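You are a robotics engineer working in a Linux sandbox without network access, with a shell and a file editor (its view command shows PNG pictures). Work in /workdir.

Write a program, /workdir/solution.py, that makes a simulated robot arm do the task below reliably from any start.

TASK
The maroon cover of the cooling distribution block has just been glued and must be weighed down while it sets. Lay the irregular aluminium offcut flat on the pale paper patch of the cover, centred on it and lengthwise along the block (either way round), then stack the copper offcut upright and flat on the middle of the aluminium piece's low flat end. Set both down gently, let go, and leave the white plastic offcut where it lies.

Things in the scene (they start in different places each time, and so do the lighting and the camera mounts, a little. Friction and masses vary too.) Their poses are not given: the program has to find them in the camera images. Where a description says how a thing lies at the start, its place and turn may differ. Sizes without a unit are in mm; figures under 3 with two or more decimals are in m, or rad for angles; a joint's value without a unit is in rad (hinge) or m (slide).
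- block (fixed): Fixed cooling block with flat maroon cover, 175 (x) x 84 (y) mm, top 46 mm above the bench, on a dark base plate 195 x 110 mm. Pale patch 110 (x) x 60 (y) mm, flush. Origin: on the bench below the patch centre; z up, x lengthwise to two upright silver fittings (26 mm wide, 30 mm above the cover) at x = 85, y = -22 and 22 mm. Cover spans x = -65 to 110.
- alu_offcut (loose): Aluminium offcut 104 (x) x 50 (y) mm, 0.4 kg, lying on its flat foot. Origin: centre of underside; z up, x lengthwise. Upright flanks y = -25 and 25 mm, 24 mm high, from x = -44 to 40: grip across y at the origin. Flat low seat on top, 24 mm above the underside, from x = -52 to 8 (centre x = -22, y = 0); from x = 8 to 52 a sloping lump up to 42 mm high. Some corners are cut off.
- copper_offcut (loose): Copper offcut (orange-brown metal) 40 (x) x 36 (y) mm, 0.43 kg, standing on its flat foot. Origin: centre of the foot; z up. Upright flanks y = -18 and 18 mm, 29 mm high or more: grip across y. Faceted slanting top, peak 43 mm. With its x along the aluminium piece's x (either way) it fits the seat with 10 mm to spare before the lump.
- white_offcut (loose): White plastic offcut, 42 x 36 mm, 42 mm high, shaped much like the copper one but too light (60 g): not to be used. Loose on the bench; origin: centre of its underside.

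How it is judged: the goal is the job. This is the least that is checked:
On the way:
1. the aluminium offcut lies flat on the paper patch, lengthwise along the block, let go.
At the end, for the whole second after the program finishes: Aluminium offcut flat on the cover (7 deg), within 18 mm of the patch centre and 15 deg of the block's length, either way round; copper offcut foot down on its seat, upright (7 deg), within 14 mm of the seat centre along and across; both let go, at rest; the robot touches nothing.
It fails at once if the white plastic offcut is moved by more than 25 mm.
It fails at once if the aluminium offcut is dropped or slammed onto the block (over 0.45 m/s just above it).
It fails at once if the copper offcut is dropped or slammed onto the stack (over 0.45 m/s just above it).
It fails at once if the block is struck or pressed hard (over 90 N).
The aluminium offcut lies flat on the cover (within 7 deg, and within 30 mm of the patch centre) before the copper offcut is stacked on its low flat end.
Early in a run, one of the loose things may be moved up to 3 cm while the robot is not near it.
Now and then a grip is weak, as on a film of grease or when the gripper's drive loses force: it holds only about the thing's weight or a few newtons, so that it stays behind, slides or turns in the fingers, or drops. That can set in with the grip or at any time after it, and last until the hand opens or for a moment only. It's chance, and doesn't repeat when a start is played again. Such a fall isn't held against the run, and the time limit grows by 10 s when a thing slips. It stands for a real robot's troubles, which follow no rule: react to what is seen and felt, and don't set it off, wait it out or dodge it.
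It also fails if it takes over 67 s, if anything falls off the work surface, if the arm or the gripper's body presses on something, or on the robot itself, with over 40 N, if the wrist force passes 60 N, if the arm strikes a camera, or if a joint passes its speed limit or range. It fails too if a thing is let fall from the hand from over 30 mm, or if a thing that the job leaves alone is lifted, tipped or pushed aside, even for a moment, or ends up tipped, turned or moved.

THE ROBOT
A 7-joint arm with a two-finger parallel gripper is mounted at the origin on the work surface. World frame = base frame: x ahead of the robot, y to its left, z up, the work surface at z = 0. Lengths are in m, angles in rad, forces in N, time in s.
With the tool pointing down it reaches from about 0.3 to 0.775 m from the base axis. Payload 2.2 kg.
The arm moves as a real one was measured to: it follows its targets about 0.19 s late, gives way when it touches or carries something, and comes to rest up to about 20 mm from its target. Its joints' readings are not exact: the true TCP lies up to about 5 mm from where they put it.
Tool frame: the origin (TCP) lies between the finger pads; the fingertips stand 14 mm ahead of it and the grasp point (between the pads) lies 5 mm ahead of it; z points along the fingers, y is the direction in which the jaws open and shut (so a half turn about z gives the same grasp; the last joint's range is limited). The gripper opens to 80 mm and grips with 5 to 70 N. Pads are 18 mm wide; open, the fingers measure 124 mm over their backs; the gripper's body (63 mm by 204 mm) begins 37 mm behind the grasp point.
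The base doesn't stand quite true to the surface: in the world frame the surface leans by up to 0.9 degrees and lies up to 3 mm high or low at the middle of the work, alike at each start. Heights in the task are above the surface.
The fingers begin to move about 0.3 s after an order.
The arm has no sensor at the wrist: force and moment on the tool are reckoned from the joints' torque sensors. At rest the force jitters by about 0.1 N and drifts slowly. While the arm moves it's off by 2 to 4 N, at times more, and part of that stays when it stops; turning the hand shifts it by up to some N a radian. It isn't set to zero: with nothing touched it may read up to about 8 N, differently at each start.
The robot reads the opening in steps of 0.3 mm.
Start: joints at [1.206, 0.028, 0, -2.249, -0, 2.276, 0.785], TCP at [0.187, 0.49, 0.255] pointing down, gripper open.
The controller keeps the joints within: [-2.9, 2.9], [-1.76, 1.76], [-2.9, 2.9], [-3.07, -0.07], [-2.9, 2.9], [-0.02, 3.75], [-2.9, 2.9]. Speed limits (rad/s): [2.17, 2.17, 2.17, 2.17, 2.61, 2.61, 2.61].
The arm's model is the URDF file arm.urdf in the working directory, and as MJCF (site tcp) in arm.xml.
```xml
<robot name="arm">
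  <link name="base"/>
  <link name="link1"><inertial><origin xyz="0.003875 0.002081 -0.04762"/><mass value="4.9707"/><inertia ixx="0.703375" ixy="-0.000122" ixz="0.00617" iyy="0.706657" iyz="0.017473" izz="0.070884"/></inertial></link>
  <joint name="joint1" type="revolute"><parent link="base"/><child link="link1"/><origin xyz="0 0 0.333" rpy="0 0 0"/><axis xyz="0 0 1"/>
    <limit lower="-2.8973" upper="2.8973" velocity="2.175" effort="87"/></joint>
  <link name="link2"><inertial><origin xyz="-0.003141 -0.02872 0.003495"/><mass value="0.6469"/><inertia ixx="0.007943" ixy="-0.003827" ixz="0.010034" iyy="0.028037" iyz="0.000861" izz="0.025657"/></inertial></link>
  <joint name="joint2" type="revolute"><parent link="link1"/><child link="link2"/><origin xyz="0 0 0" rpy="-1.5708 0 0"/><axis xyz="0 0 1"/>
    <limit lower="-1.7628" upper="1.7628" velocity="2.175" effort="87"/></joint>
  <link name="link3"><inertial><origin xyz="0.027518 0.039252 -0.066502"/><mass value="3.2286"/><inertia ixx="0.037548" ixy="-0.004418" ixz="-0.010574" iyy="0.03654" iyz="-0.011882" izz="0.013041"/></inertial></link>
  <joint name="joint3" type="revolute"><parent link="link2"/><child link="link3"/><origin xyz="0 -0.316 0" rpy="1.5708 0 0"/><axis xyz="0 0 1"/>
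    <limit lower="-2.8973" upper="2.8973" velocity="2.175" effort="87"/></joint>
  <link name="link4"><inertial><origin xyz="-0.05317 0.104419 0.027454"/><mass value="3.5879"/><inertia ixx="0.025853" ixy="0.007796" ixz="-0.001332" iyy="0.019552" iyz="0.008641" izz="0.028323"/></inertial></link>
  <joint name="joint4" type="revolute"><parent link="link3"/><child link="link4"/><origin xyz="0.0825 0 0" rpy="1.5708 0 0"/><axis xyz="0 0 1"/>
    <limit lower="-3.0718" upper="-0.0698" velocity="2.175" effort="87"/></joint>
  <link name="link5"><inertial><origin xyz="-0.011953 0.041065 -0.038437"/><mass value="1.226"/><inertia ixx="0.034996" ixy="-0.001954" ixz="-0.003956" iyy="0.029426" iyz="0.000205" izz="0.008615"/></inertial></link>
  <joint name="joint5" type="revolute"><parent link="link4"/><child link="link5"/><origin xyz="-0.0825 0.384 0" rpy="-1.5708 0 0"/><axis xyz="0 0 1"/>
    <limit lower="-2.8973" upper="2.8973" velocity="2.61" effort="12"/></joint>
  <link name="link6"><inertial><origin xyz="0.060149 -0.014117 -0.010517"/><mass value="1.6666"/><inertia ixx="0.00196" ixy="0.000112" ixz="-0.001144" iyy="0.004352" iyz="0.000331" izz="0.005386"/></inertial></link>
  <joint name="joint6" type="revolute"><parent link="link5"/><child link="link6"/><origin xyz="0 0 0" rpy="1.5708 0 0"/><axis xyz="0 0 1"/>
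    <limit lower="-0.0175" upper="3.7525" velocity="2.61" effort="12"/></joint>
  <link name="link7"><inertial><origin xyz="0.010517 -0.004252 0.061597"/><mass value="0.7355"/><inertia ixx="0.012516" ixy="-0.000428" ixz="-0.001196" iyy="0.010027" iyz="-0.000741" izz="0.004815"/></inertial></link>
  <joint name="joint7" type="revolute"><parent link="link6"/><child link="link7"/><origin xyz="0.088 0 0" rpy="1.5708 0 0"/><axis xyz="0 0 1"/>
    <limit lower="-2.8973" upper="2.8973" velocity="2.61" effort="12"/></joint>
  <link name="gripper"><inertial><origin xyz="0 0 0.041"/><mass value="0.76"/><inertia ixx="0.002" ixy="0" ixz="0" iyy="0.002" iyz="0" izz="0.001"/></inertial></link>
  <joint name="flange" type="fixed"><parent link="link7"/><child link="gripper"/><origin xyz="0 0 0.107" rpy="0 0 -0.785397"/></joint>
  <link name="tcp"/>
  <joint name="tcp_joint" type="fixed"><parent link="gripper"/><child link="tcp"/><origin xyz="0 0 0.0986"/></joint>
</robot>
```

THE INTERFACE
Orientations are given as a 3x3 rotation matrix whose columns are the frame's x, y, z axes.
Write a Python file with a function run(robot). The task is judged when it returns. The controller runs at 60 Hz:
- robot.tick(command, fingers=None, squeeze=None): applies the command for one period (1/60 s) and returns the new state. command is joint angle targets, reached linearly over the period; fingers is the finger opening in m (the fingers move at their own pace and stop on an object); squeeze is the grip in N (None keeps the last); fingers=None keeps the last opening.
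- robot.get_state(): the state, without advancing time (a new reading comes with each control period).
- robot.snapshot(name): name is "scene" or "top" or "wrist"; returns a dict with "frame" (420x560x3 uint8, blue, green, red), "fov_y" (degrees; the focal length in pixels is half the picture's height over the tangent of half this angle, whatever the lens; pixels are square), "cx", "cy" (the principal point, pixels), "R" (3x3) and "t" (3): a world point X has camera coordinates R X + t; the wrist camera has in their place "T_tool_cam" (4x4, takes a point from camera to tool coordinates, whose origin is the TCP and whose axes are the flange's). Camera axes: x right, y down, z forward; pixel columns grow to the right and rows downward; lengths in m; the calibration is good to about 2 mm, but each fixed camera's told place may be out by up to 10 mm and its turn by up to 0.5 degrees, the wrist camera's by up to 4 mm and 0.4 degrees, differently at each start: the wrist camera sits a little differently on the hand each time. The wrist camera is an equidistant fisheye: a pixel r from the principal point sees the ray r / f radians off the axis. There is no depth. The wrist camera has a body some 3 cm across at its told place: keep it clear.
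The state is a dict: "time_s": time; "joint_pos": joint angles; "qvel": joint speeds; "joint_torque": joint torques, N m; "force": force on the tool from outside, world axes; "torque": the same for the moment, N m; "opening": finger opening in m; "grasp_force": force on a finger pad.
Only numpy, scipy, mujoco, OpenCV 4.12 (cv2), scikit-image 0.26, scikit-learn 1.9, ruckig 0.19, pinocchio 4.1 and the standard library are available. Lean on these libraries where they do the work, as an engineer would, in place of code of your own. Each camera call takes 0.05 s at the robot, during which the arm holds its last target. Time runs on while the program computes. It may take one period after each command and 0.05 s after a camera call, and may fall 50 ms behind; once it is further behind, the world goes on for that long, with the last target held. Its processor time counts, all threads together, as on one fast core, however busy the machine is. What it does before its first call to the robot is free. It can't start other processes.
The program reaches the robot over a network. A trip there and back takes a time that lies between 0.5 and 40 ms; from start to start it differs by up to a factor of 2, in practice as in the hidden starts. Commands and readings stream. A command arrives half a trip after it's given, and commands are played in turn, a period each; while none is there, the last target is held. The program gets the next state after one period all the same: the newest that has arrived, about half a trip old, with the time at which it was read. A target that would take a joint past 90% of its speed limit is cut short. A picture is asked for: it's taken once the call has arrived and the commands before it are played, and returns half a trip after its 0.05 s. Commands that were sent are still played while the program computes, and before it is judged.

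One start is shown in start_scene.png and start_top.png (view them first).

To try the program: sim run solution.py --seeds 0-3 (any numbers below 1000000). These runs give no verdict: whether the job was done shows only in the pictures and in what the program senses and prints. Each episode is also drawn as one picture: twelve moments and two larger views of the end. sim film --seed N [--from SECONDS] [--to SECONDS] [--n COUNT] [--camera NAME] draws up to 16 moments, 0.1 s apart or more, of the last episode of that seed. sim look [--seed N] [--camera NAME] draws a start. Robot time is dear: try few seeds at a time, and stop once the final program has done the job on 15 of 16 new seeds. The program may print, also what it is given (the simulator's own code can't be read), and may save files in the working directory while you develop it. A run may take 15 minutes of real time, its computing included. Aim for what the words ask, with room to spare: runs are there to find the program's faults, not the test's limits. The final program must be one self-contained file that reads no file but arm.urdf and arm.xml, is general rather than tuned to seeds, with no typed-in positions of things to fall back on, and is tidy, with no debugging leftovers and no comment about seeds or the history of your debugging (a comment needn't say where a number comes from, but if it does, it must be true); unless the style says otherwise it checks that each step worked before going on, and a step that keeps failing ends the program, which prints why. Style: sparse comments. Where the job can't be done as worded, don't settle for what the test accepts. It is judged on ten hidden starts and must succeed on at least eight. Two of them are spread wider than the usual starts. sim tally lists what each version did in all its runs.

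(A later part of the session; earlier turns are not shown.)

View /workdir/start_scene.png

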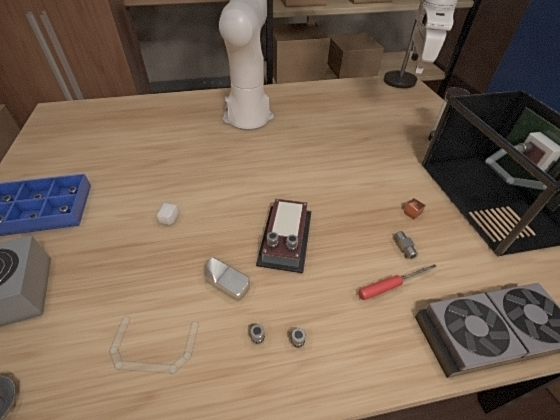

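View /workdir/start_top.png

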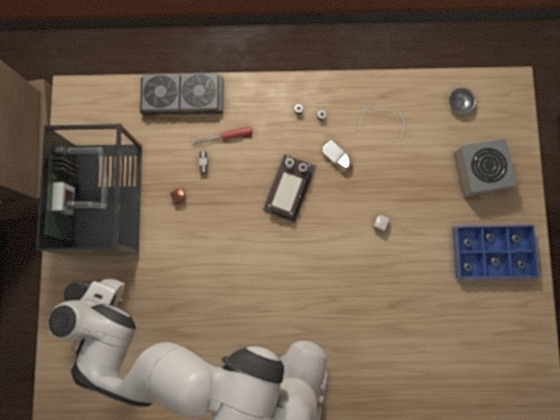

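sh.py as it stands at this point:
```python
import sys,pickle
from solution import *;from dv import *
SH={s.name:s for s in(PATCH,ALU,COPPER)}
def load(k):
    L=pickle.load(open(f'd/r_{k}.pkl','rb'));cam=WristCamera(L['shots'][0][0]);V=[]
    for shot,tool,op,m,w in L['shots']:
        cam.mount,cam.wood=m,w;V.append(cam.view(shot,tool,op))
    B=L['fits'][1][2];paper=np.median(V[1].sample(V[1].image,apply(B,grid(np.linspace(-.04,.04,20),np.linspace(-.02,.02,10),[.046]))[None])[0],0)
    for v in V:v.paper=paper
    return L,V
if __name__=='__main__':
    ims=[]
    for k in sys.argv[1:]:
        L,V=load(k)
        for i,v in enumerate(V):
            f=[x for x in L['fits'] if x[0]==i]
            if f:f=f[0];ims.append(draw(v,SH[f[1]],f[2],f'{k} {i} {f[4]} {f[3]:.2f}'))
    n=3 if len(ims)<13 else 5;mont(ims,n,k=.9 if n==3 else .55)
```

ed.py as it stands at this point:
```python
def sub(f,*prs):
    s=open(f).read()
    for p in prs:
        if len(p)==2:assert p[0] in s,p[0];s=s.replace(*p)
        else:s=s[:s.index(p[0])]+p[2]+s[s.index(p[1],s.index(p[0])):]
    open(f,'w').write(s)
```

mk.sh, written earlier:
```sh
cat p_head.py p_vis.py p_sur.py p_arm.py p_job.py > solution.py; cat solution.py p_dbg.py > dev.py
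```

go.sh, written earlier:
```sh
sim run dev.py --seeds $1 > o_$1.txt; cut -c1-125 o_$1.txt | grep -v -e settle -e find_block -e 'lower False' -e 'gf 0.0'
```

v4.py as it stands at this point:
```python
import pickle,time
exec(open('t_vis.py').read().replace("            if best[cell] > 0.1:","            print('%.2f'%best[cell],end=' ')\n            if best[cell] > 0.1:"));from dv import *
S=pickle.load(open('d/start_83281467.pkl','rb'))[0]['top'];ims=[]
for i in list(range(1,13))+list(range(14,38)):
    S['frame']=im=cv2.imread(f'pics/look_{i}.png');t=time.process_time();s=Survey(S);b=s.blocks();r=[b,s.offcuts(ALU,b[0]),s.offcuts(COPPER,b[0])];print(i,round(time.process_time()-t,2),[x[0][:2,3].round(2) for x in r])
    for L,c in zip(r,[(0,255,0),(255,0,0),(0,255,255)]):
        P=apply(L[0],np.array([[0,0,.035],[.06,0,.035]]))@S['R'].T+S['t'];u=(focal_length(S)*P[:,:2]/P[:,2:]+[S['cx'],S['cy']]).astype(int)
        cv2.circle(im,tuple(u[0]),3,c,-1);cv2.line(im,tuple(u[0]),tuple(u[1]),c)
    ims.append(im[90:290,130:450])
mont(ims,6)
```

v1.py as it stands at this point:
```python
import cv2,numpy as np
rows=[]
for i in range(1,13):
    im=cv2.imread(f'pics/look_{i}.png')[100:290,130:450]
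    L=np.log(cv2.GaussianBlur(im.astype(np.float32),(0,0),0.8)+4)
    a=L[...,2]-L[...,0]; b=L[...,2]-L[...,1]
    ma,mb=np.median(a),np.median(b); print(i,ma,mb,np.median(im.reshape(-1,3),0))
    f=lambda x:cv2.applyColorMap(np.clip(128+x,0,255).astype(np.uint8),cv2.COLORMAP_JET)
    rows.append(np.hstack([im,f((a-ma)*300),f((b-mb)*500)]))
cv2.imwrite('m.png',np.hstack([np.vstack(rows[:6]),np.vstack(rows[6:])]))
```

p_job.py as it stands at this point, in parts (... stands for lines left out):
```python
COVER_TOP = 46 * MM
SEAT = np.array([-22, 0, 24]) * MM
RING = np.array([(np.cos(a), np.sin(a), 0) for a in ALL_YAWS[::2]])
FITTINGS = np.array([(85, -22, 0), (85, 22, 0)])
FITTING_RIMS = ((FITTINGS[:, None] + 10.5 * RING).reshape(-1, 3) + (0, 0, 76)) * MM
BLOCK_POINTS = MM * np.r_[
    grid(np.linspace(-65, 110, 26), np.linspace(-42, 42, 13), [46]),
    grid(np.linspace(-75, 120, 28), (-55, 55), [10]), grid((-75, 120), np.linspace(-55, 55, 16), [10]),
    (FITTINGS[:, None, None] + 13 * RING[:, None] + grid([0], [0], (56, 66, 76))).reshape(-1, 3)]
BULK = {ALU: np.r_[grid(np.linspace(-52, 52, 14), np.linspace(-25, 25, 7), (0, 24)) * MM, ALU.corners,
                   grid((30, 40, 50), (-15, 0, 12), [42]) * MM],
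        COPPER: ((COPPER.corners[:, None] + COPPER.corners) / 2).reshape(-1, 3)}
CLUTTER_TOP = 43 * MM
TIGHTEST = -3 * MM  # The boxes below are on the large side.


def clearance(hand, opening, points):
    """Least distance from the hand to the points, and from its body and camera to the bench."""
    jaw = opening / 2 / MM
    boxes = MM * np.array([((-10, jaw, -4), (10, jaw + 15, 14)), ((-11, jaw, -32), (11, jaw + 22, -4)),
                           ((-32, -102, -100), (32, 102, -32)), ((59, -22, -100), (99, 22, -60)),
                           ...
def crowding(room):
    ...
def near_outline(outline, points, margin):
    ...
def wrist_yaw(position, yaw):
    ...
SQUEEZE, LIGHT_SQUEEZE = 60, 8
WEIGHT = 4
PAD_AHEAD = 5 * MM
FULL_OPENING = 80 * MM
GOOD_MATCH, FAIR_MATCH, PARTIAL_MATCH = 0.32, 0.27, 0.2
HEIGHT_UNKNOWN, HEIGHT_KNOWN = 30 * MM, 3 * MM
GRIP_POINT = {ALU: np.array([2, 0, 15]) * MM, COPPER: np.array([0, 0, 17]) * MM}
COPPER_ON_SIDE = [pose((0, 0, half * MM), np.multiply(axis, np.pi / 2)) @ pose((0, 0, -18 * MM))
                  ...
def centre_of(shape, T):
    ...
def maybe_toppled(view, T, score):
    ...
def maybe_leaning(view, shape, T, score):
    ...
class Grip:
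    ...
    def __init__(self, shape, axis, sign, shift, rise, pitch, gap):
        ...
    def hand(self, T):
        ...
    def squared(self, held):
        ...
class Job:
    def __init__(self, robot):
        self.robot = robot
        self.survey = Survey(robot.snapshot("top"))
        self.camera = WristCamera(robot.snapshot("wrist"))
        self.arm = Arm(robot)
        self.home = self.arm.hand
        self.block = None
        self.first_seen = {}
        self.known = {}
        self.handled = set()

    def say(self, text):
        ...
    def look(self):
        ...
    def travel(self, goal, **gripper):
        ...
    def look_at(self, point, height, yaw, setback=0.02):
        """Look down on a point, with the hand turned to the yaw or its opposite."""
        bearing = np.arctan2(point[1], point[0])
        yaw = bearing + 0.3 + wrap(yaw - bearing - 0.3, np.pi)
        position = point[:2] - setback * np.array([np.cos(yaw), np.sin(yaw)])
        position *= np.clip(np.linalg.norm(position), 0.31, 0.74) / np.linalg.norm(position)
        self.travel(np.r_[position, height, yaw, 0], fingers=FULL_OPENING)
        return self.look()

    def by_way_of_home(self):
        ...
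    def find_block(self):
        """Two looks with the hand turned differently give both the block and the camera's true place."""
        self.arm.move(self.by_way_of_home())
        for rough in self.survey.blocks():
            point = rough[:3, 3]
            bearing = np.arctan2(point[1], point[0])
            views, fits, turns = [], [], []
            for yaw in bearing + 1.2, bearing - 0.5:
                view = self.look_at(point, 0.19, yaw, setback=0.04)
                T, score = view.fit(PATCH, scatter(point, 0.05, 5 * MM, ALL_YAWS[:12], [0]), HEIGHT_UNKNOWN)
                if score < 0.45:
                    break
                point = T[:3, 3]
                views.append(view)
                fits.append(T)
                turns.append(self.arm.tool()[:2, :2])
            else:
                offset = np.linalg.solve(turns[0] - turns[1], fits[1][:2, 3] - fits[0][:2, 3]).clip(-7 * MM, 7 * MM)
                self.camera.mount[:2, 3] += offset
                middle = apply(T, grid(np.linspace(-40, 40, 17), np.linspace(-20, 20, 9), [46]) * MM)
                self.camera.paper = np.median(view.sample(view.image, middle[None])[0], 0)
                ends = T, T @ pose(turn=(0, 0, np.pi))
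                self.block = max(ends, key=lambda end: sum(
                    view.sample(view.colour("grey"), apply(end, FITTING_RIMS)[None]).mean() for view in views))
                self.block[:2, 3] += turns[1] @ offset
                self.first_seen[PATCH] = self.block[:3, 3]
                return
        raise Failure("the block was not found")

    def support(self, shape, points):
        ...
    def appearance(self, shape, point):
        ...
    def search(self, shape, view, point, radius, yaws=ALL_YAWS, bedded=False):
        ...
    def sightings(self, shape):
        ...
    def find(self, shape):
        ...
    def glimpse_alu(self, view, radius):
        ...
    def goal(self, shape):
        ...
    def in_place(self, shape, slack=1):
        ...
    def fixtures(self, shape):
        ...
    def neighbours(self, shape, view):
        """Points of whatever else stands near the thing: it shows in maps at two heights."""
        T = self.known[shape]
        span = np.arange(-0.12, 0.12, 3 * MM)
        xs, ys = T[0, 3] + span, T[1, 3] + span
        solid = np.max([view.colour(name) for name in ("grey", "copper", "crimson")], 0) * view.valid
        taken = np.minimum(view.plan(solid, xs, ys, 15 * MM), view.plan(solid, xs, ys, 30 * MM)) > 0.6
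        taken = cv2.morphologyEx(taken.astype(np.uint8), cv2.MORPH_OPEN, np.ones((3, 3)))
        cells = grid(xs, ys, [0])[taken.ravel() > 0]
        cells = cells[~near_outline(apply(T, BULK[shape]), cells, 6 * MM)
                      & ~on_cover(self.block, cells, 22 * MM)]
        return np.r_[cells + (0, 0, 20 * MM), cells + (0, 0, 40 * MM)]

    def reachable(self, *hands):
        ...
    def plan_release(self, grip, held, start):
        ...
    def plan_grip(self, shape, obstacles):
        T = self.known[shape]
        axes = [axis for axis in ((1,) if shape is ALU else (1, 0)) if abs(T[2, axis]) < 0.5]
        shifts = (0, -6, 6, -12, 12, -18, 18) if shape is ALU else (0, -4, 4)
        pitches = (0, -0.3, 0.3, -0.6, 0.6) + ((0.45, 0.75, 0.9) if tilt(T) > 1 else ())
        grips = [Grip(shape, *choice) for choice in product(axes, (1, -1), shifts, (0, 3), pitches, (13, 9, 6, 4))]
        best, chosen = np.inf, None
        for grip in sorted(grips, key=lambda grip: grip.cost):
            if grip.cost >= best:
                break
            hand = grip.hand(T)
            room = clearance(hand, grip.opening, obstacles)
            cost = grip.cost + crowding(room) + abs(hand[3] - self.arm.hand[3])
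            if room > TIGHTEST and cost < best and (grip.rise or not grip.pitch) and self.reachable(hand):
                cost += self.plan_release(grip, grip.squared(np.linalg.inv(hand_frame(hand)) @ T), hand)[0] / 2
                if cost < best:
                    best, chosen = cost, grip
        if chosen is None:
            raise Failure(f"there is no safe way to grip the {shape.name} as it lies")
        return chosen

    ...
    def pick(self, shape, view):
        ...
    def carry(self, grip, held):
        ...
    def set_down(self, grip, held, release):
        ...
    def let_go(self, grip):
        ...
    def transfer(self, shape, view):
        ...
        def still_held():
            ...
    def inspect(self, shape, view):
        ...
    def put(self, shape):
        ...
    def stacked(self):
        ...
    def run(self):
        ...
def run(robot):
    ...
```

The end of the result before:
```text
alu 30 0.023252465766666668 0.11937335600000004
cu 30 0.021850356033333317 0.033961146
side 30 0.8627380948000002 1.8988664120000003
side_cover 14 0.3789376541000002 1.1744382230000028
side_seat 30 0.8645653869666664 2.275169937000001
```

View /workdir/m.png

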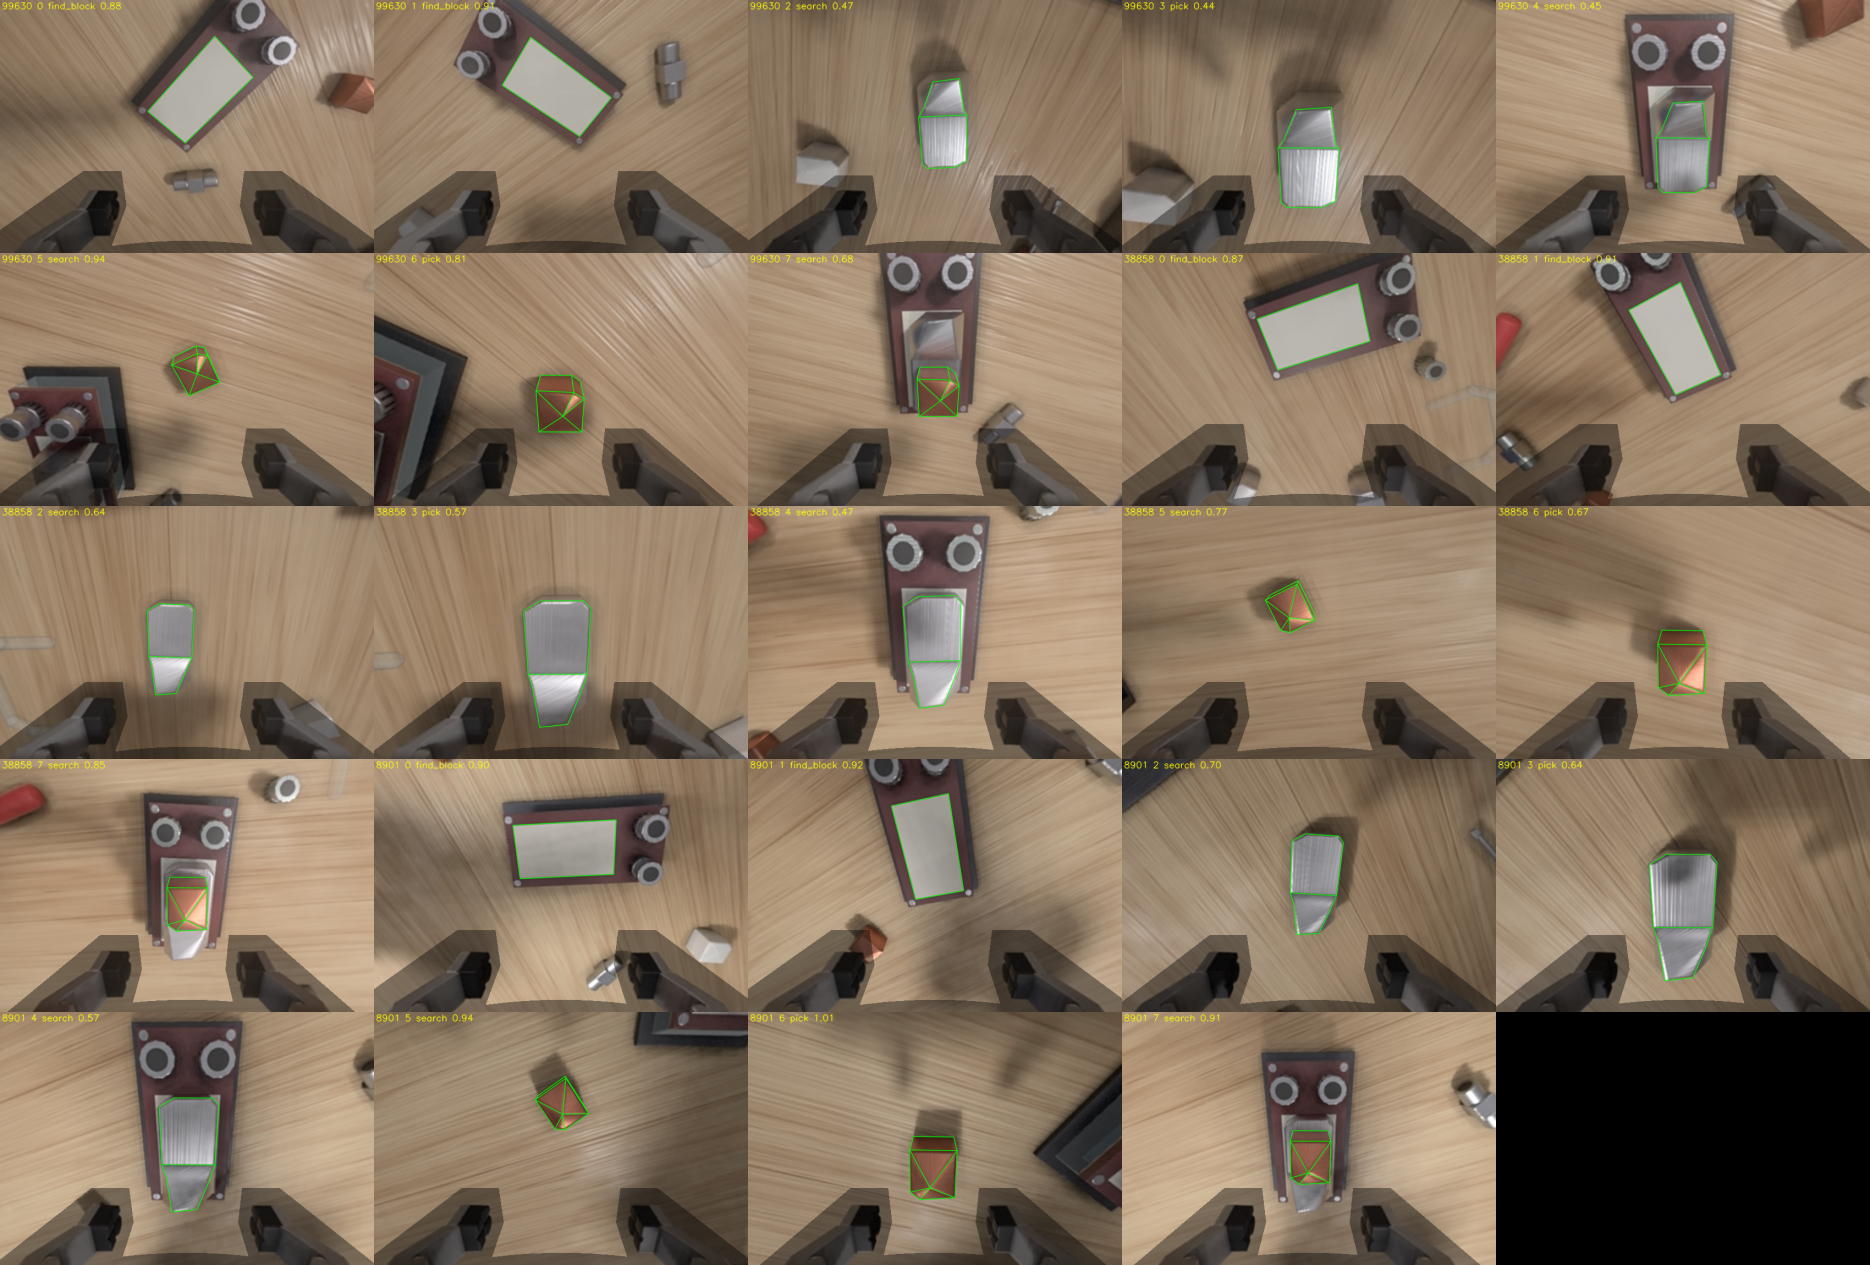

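```bash
cd /workdir; cat > v10.py <<'E'
from sh import *
import glob
ims=[]
for f in sorted(glob.glob('d/r_*')):
    k=f[4:-4];L,V=load(k);seen=set()
    for i,n,T,s,w in L['fits']:
        if w=='search' and n not in seen:
            seen.add(n);v=V[i];d=v.image-v.wood;im=cv2.applyColorMap(np.clip((d[...,0]-d[...,2])*600,0,255).astype('u1'),cv2.COLORMAP_JET);cv2.putText(im,k,(10,40),0,1.3,(255,255,255),2);ims.append(im)
mont(ims,6,k=.45)
E
python3 v10.py
```

View /workdir/m.png

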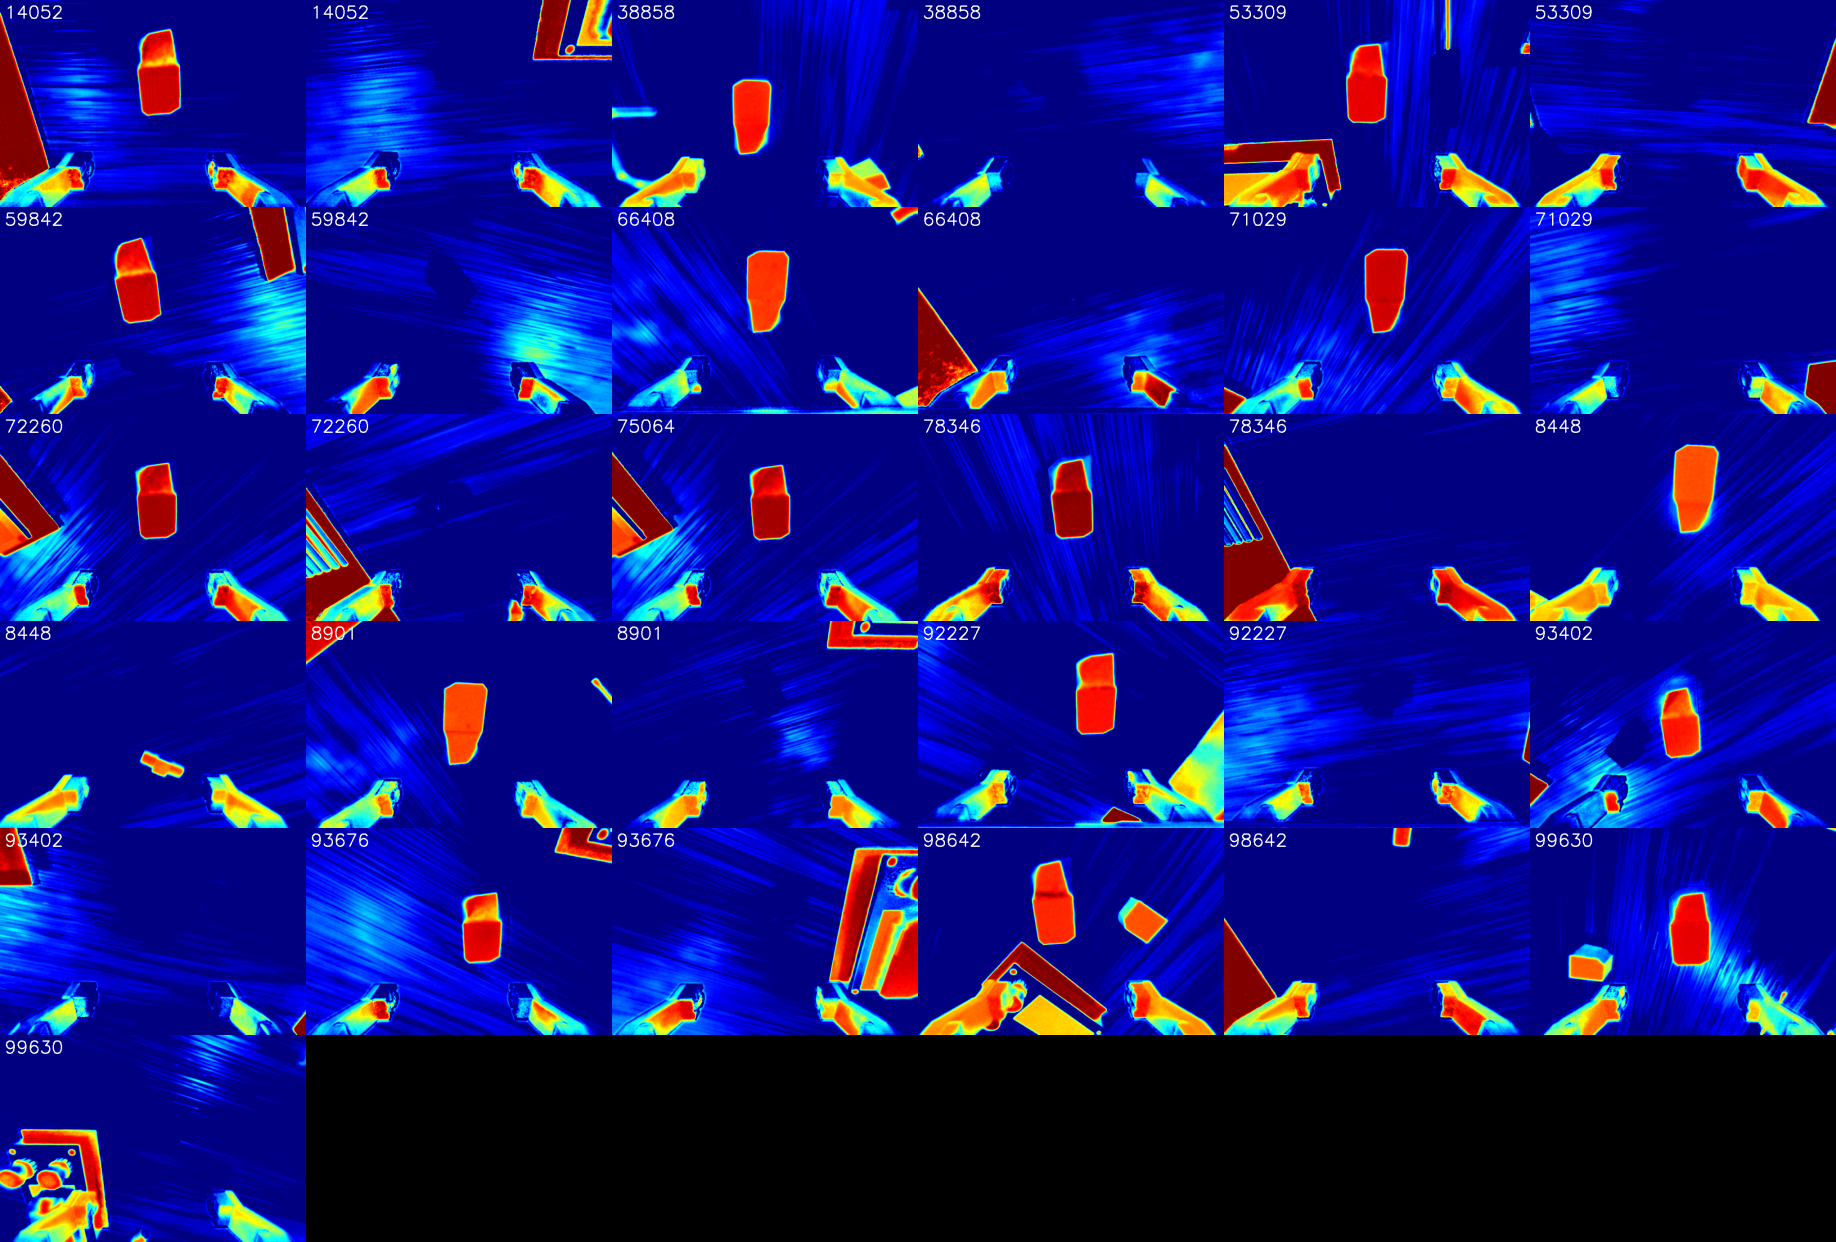

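```bash
cd /workdir; python3 - <<'E'
from ed import sub
sub('p_sur.py',("\n\ndef share",'''
    def bulky(self, block):
        """Rim points of things much larger than the offcuts, which may stand tall."""
        dark = self.wood[1] - self.image[..., 1] > 1
        taken = ((self.colour("grey") > 0.8) | dark) & ~on_cover(block, self.cells, 30 * MM)
        taken = cv2.morphologyEx(taken.astype(np.uint8), cv2.MORPH_CLOSE, np.ones((7, 7)))
        taken = cv2.morphologyEx(taken, cv2.MORPH_OPEN, np.ones((27, 27)))
        return self.cells[taken > cv2.erode(taken, np.ones((3, 3)))][::3]


def share'''))
E
sh mk.sh; cat > v11.py <<'E'
from sh import *
for k,i in((14052,2),(78346,5),(72260,5),(66408,5),(53309,8)):
    L,V=load(k);v=V[i];xs=np.arange(.4,.7,.003);ys=np.arange(.39,.6,.002);m=v.plan(v.colour('grey')*v.valid,xs,ys,0)>.9
    print(k,[(round(xs[j],2),round(ys[m[j].argmax()],3)) for j in range(0,100,12) if m[j].any()])
S=pickle.load(open('d/start_83281467.pkl','rb'))[0]['top'];ims=[]
for i in [1,2,3,5,7,9,14,15,16,17,18,20,22,23,25,33,35,37]:
    S['frame']=im=cv2.imread(f'pics/look_{i}.png');s=Survey(S);P=(s.bulky(s.blocks()[0])+[0,0,.035])@S['R'].T+S['t'];u=(focal_length(S)*P[:,:2]/P[:,2:]+[S['cx'],S['cy']]).astype(int)
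    for p in u:cv2.circle(im,tuple(p),1,(0,255,0),-1)
    ims.append(im[50:370,40:530])
mont(ims,4,k=.95)
E
python3 v11.py
```

View /workdir/m.png

```text
14052 [(np.float64(0.4), np.float64(0.538)), (np.float64(0.44), np.float64(0.502)), (np.float64(0.47), np.float64(0.502)), (np.float64(0.51), np.float64(0.502)), (np.float64(0.54), np.float64(0.502)), (np.float64(0.58), np.float64(0.504)), (np.float64(0.62), np.float64(0.504))]
78346 [(np.float64(0.51), np.float64(0.58)), (np.float64(0.54), np.float64(0.502)), (np.float64(0.58), np.float64(0.5)), (np.float64(0.62), np.float64(0.502)), (np.float64(0.65), np.float64(0.502)), (np.float64(0.69), np.float64(0.502))]
72260 [(np.float64(0.54), np.float64(0.586)), (np.float64(0.58), np.float64(0.5)), (np.float64(0.62), np.float64(0.5)), (np.float64(0.65), np.float64(0.502)), (np.float64(0.69), np.float64(0.502))]
66408 [(np.float64(0.4), np.float64(0.58)), (np.float64(0.44), np.float64(0.5)), (np.float64(0.47), np.float64(0.502)), (np.float64(0.51), np.float64(0.502)), (np.float64(0.54), np.float64(0.502))]
53309 []
```

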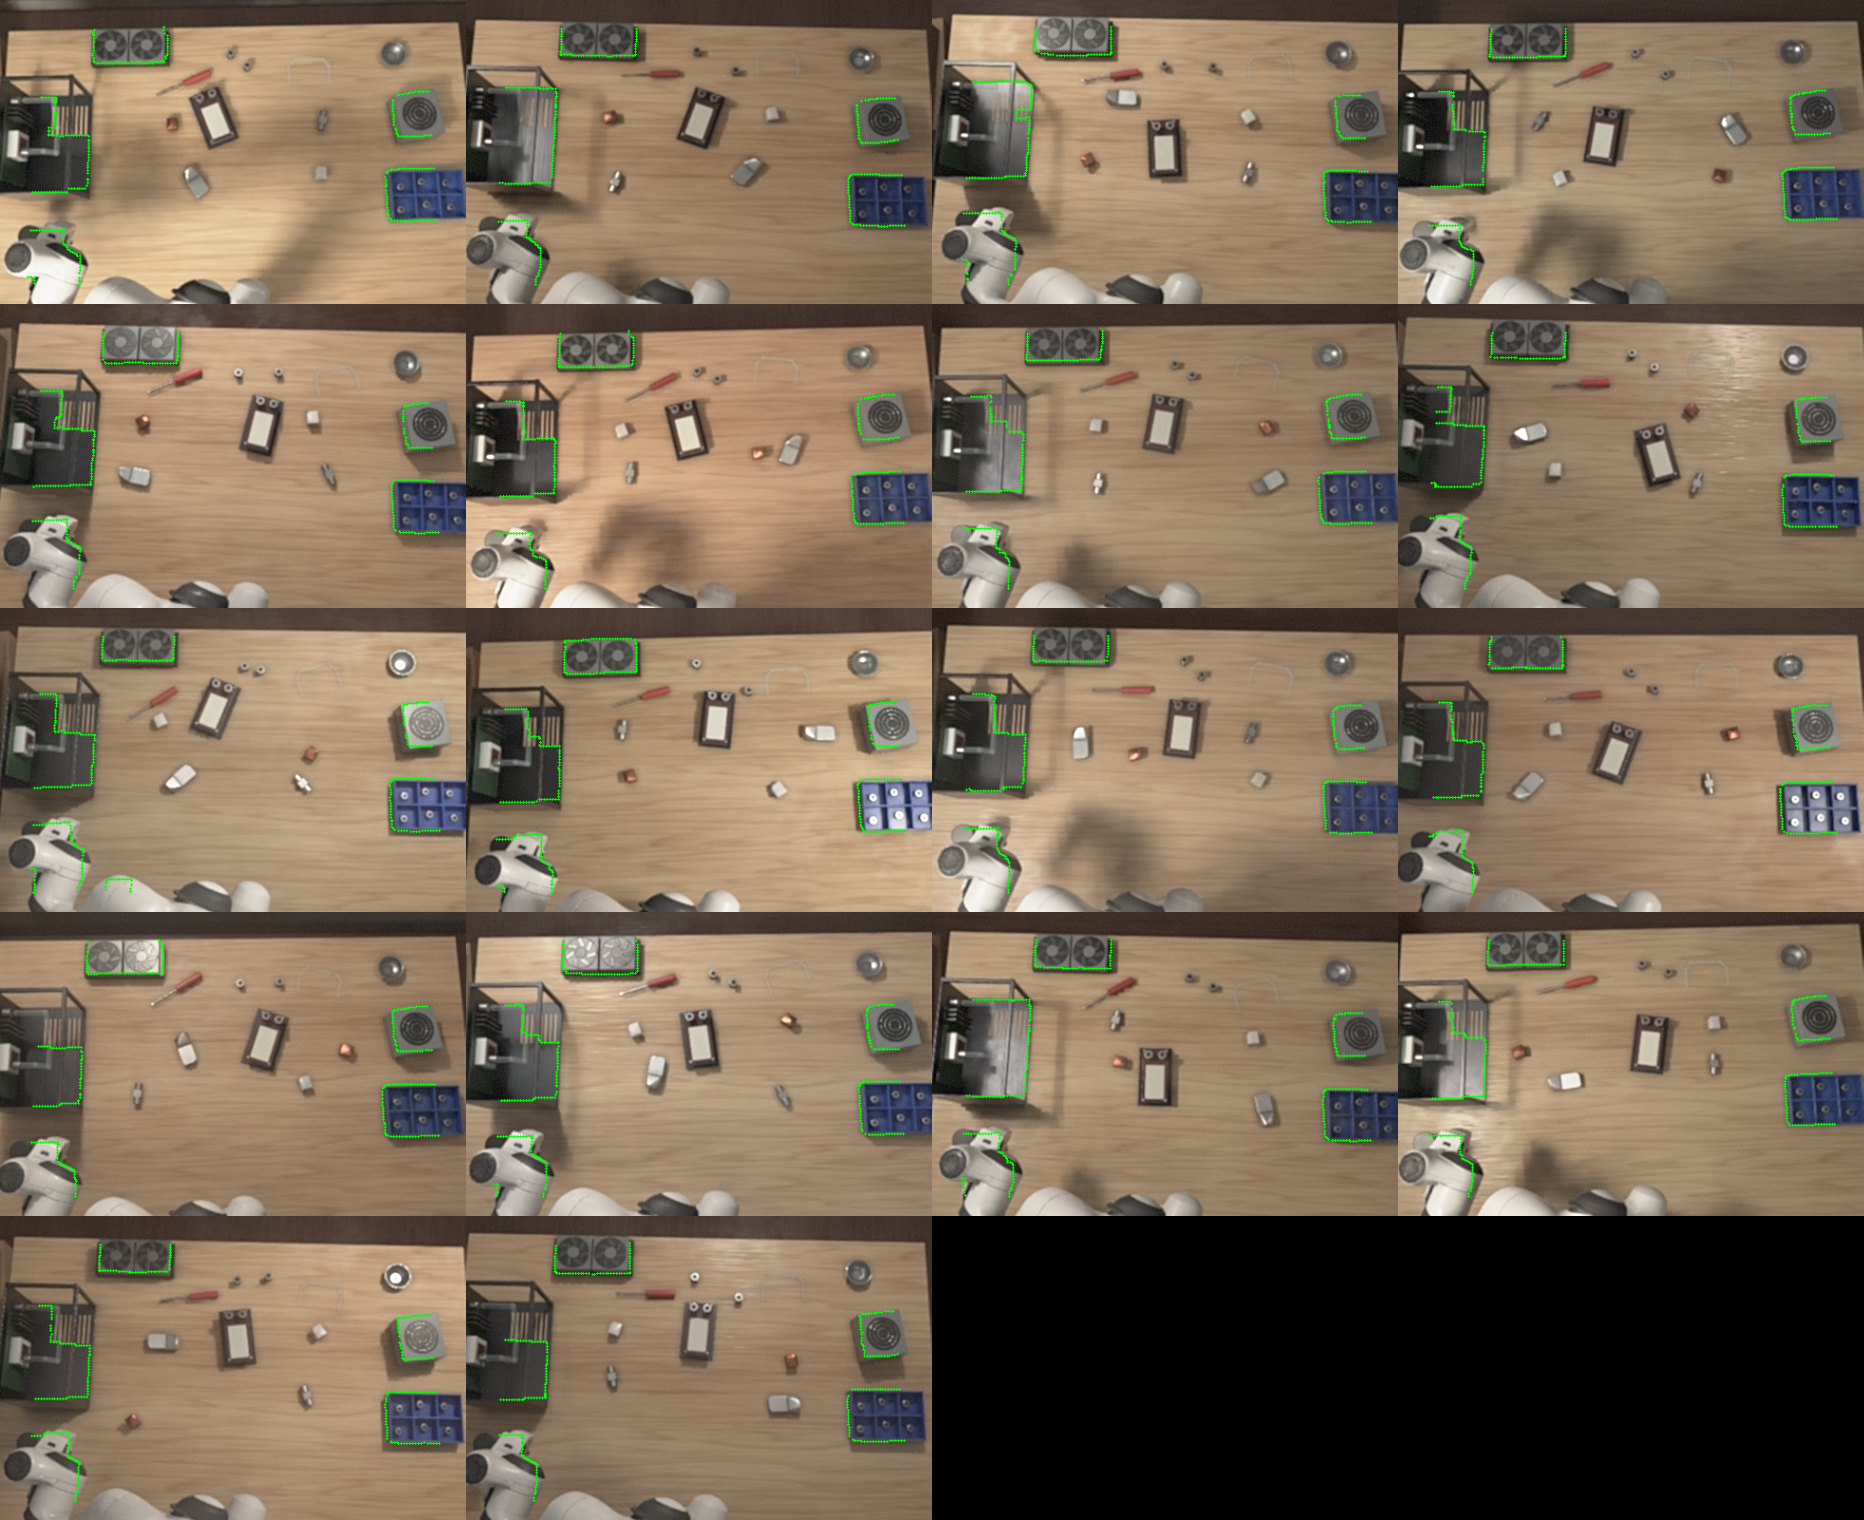

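```bash
cd /workdir; python3 - <<'E'
from ed import sub
sub('p_sur.py',("        dark = self","        return self.cells[taken",'''        dark = self.wood[1] - self.image[..., 1] > 1
        taken = ((self.colour("grey") > 0.6) | dark) & ~on_cover(block, self.cells, 30 * MM)
        _, labels, stats, _ = cv2.connectedComponentsWithStats(taken.astype(np.uint8))
        solid = cv2.erode(taken.astype(np.uint8), np.ones((25, 25))) > 0
        taken = np.zeros(taken.shape, np.uint8)
        for label in np.unique(labels[solid]):
            blob = (labels == label).astype(np.uint8)
            is_arm = stats[label, cv2.CC_STAT_TOP] < 0.15 / self.CELL
            if not is_arm:
                cv2.fillConvexPoly(taken, cv2.convexHull(cv2.findNonZero(blob)), 1)
'''))
sub('p_sur.py',("        _, labels, stats, _ = cv2.connectedComponentsWithStats(taken.astype(np.uint8))\n","        taken = (taken & (self.cells[..., 0] > beyond)).astype(np.uint8)\n        _, labels = cv2.connectedComponents(taken)\n"),
("        solid = ","        return self.cells[taken",'''        hulls = np.zeros_like(taken)
        for label in np.unique(labels[cv2.erode(taken, np.ones((25, 25))) > 0]):
            cv2.fillConvexPoly(hulls, cv2.convexHull(cv2.findNonZero((labels == label).astype(np.uint8))), 1)
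'''),("taken > cv2.erode(taken, np.ones((3, 3)))","hulls > cv2.erode(hulls, np.ones((3, 3)))"),("bulky(self, block)","bulky(self, block, beyond)"),("which may stand tall.","which may stand tall, beyond some x."))
sub('p_job.py',("        self.block = None\n","        self.block = None\n        self.bulky = np.empty((0, 3))\n"),
("                self.first_seen[PATCH] =","""                past_parked_arm = self.home[0] + 0.18
                self.bulky = self.survey.bulky(self.block, past_parked_arm) + self.block[:3, 3] - rough[:3, 3]
                self.first_seen[PATCH] ="""),
("        position *= np.clip","""        if len(self.bulky):
            away = min(position - self.bulky[:, :2], key=np.linalg.norm)
            position += away / np.linalg.norm(away) * np.clip(HAND_SWEEP - np.linalg.norm(away), 0, 0.05)
        position *= np.clip"""),("CLUTTER_TOP = 43 * MM\n","CLUTTER_TOP = 43 * MM\nHAND_SWEEP = 130 * MM\n"),
("        best, chosen = np.inf, None\n","        walls = np.concatenate([self.bulky + (0, 0, z) for z in (0.07, 0.1, 0.15)])\n        best, chosen = np.inf, None\n"),
("            cost = grip.cost + crowding(room) + abs(hand[3] - self.arm.hand[3])\n","            cost = grip.cost + crowding(room) + abs(hand[3] - self.arm.hand[3])\n            cost += crowding(max(clearance(hand, grip.opening, walls), 0))\n"),
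("30 * MM)) > 0.6","30 * MM)) > 0.75"))
sub('v11.py',("s.blocks()[0])","s.blocks()[0],.367)"))
E
sh mk.sh; python3 v11.py >/dev/null; sed -i "s/-e maybe_/-e maybe_ -e genexpr -e 'gf 7.9' -e 'pick'/" go.sh; for s in 27 32 34 20; do sh go.sh $s; done
```

View /workdir/m.png

```text
seed 27: ran (34.78 s, 0.85 s of it while the program computed)
  peaks (forces smoothed over 0.04 s; joint_speed as a share of its limit): {'wrist_N': 5.7, 'joint_speed': 0.69}
  printed:
       fit 2 search alu [654.9 207.7   0.2] yaw -3.1 tilt 0.0  0.56
       grip 1 0.0 0.0 0 0.075 room 8.2 cpu 0.03 mount [ 79.8  -1.  -79.5]
     11.0 fingers None z 17.5 miss [-0.3 -0.4  1.  -0.5  1.2 -0.4] open 49.6 gf 60.0 [-4.6 -3.2  2.2]
     14.5 lower True z 62.1 miss [  0.7   0.8 -10.8  -0.7  -0.1   2.3] open 49.6 gf 60.0 [-4.3 -2.2  2.3]
       fit 4 search alu [636.4  85.1  45. ] yaw -7.3 tilt 0.0  0.51
     17.2 s  the aluminium offcut is in place, +0.6 mm along and -1.3 mm across
       fit 5 search cop [ 472.4 -273.4   -2.2] yaw 81.4 tilt 0.0  0.88
       grip 1 0.0 0.0 0 0.062 room 51.8 cpu 0.01 mount [ 79.8  -1.  -79.5]
     24.3 fingers None z 17.0 miss [-0.8 -0.3  0.9 -0.   1.9 -1.5] open 35.7 gf 59.9 [-1.4  1.1  2.4]
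     29.9 lower True z 91.3 miss [-0.4 -0.8 -7.8 -0.2  1.8  8.8] open 35.7 gf 59.9 [-4.9 -2.   3. ]
     31.0 lower True z 83.7 miss [  0.   -0.7 -11.1   0.    0.3   8.8] open 36.0 gf 14.1 [-5.8 -2.1 11.8]
       fit 7 search cop [615.3  87.4  67.5] yaw -8.2 tilt 0.0  0.81
     33.2 s  the copper offcut is in place, +0.8 mm along and -0.4 mm across
       fit 7 glimpse_alu alu [636.6  85.   46.9] yaw -7.4 tilt 0.0  0.42
     33.2 s  done
    log 53736
seed 27 drawn, picture: /workdir/pics/film_20_27.png
1 run
seed 32: ran (34.04 s, 0.91 s of it while the program computed)
  peaks (forces smoothed over 0.04 s; joint_speed as a share of its limit): {'wrist_N': 5.89, 'joint_speed': 0.69}
  printed:
       fit 2 search alu [436.9 201.2   1.7] yaw 98.0 tilt 0.0  0.56
       grip 1 0.0 0.0 0 0.075 room 53.7 cpu 0.02 mount [ 79.6   2.2 -79.5]
     11.8 fingers None z 21.8 miss [-0.3 -0.3  0.2 -0.3  1.6  1. ] open 49.6 gf 59.9 [ 1.9 -2.   3.9]
     15.6 lower True z 66.1 miss [-0.6  0.1 -8.9 -2.2  3.1  3.5] open 49.6 gf 59.9 [-1.1  0.8  4.7]
       fit 4 search alu [545.9 -56.5  45. ] yaw -7.6 tilt 0.0  0.46
     18.2 s  the aluminium offcut is in place, +0.9 mm along and -1.4 mm across
       fit 5 search cop [547.8 379.5   4.5] yaw -67.4 tilt 0.0  0.86
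       grip 1 0.0 0.0 0 0.062 room 55.2 cpu 0.02 mount [ 79.6   2.2 -79.5]
     24.9 fingers None z 24.9 miss [-0.3 -0.2  0.7  1.9  2.5 -0.5] open 35.7 gf 59.8 [0.5 1.  3.9]
     29.9 lower True z 90.5 miss [-0.9  0.2 -7.6 -1.5  3.8  0.2] open 35.7 gf 59.7 [0.2 0.8 3.4]
       fit 7 search cop [523.7 -55.4  67.5] yaw -7.6 tilt 0.0  0.88
     32.5 s  the copper offcut is in place, -0.2 mm along and -1.8 mm across
       fit 7 glimpse_alu alu [546.4 -56.   48.7] yaw -9.1 tilt 0.0  0.42
     32.5 s  done
    log 20596
seed 32 drawn, picture: /workdir/pics/film_21_32.png
1 run
seed 34: ran (35.05 s, 1.07 s of it while the program computed)
  peaks (forces smoothed over 0.04 s; joint_speed as a share of its limit): {'wrist_N': 5.67, 'joint_speed': 0.7}
  printed:
       fit 2 search alu [595.4 265.4   2.2] yaw -90.2 tilt 0.0  0.63
       grip 1 0.0 0.0 0 0.075 room 54.2 cpu 0.01 mount [ 82.4   3.1 -79.5]
     12.0 fingers None z 20.9 miss [-0.5 -0.4  1.2 -0.6  1.8 -1.6] open 49.6 gf 59.8 [-6.4  2.5  6.2]
     15.9 lower True z 64.5 miss [  0.2   1.1 -10.9  -1.9   2.5  13.2] open 49.6 gf 59.8 [-6.6  2.7  5.9]
       fit 4 search alu [608.   -8.3  46. ] yaw -174.8 tilt 0.0  0.57
     18.6 s  the aluminium offcut is in place, +1.1 mm along and -3.5 mm across
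       fit 5 search cop [332.6 341.4  -0.9] yaw 38.9 tilt 0.0  0.84
       grip 1 0.0 0.0 0 0.062 room 53.1 cpu 0.02 mount [ 82.4   3.1 -79.5]
     24.6 fingers None z 22.1 miss [-0.4 -0.6  0.9 -1.4  1.8 -1.5] open 35.7 gf 60.0 [-5.3  2.6  5.4]
     30.7 lower True z 89.8 miss [ 0.3 -0.1 -9.7 -1.8  0.6  0.6] open 35.7 gf 60.0 [-7.3  3.6  6.4]
       fit 7 search cop [628.5  -7.5  66.7] yaw 4.8 tilt 0.0  0.82
     33.4 s  the copper offcut is in place, +1.5 mm along and +1.0 mm across
       fit 7 glimpse_alu alu [608.3  -8.9  45.7] yaw -174.5 tilt 0.0  0.46
     33.4 s  done
    log 95771
seed 34 drawn, picture: /workdir/pics/film_22_34.png
1 run
seed 20: ran (35.45 s, 0.96 s of it while the program computed)
  peaks (forces smoothed over 0.04 s; joint_speed as a share of its limit): {'wrist_N': 5.7, 'joint_speed': 0.69}
  printed:
       fit 2 search alu [678.5 132.3   2.1] yaw 114.6 tilt 0.0  0.65
       grip 1 0.0 0.0 0 0.075 room 14.1 cpu 0.01 mount [ 80.3   1.9 -79.5]
     11.7 fingers None z 20.8 miss [ 0.6 -0.1  0.7 -0.4  1.2  0.5] open 49.6 gf 59.9 [ 7.1 -7.1  1.7]
     17.1 lower True z 64.5 miss [-3.2  0.2 -5.8 -0.1  7.  -2.9] open 49.6 gf 59.9 [ 7.2 -2.6  4. ]
       fit 4 search alu [465.8  -1.2  44.9] yaw -178.8 tilt 0.0  0.54
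     19.6 s  the aluminium offcut is in place, +2.0 mm along and -3.1 mm across
       fit 5 search cop [ 680.2 -235.8    1. ] yaw -157.5 tilt 0.0  0.85
       grip 1 0.0 0.0 0 0.062 room 55.0 cpu 0.02 mount [ 80.3   1.9 -79.5]
     25.9 fingers None z 20.4 miss [-0.5 -0.3  1.1 -1.1  1.5 -1.2] open 35.7 gf 59.9 [ 6.4 -1.3  1.2]
     31.3 lower True z 91.4 miss [-4.6 -0.8 -6.6 -0.5  4.3  0.8] open 35.7 gf 59.9 [ 5.3 -2.8  2.8]
       fit 7 search cop [489.2  -1.9  66.6] yaw -178.6 tilt 0.0  0.93
     33.9 s  the copper offcut is in place, -1.4 mm along and +1.2 mm across
       fit 7 glimpse_alu alu [465.5  -1.7  44.3] yaw -179.0 tilt 0.0  0.47
     33.9 s  done
    log 22549
seed 20 drawn, picture: /workdir/pics/film_23_20.png
1 run
```

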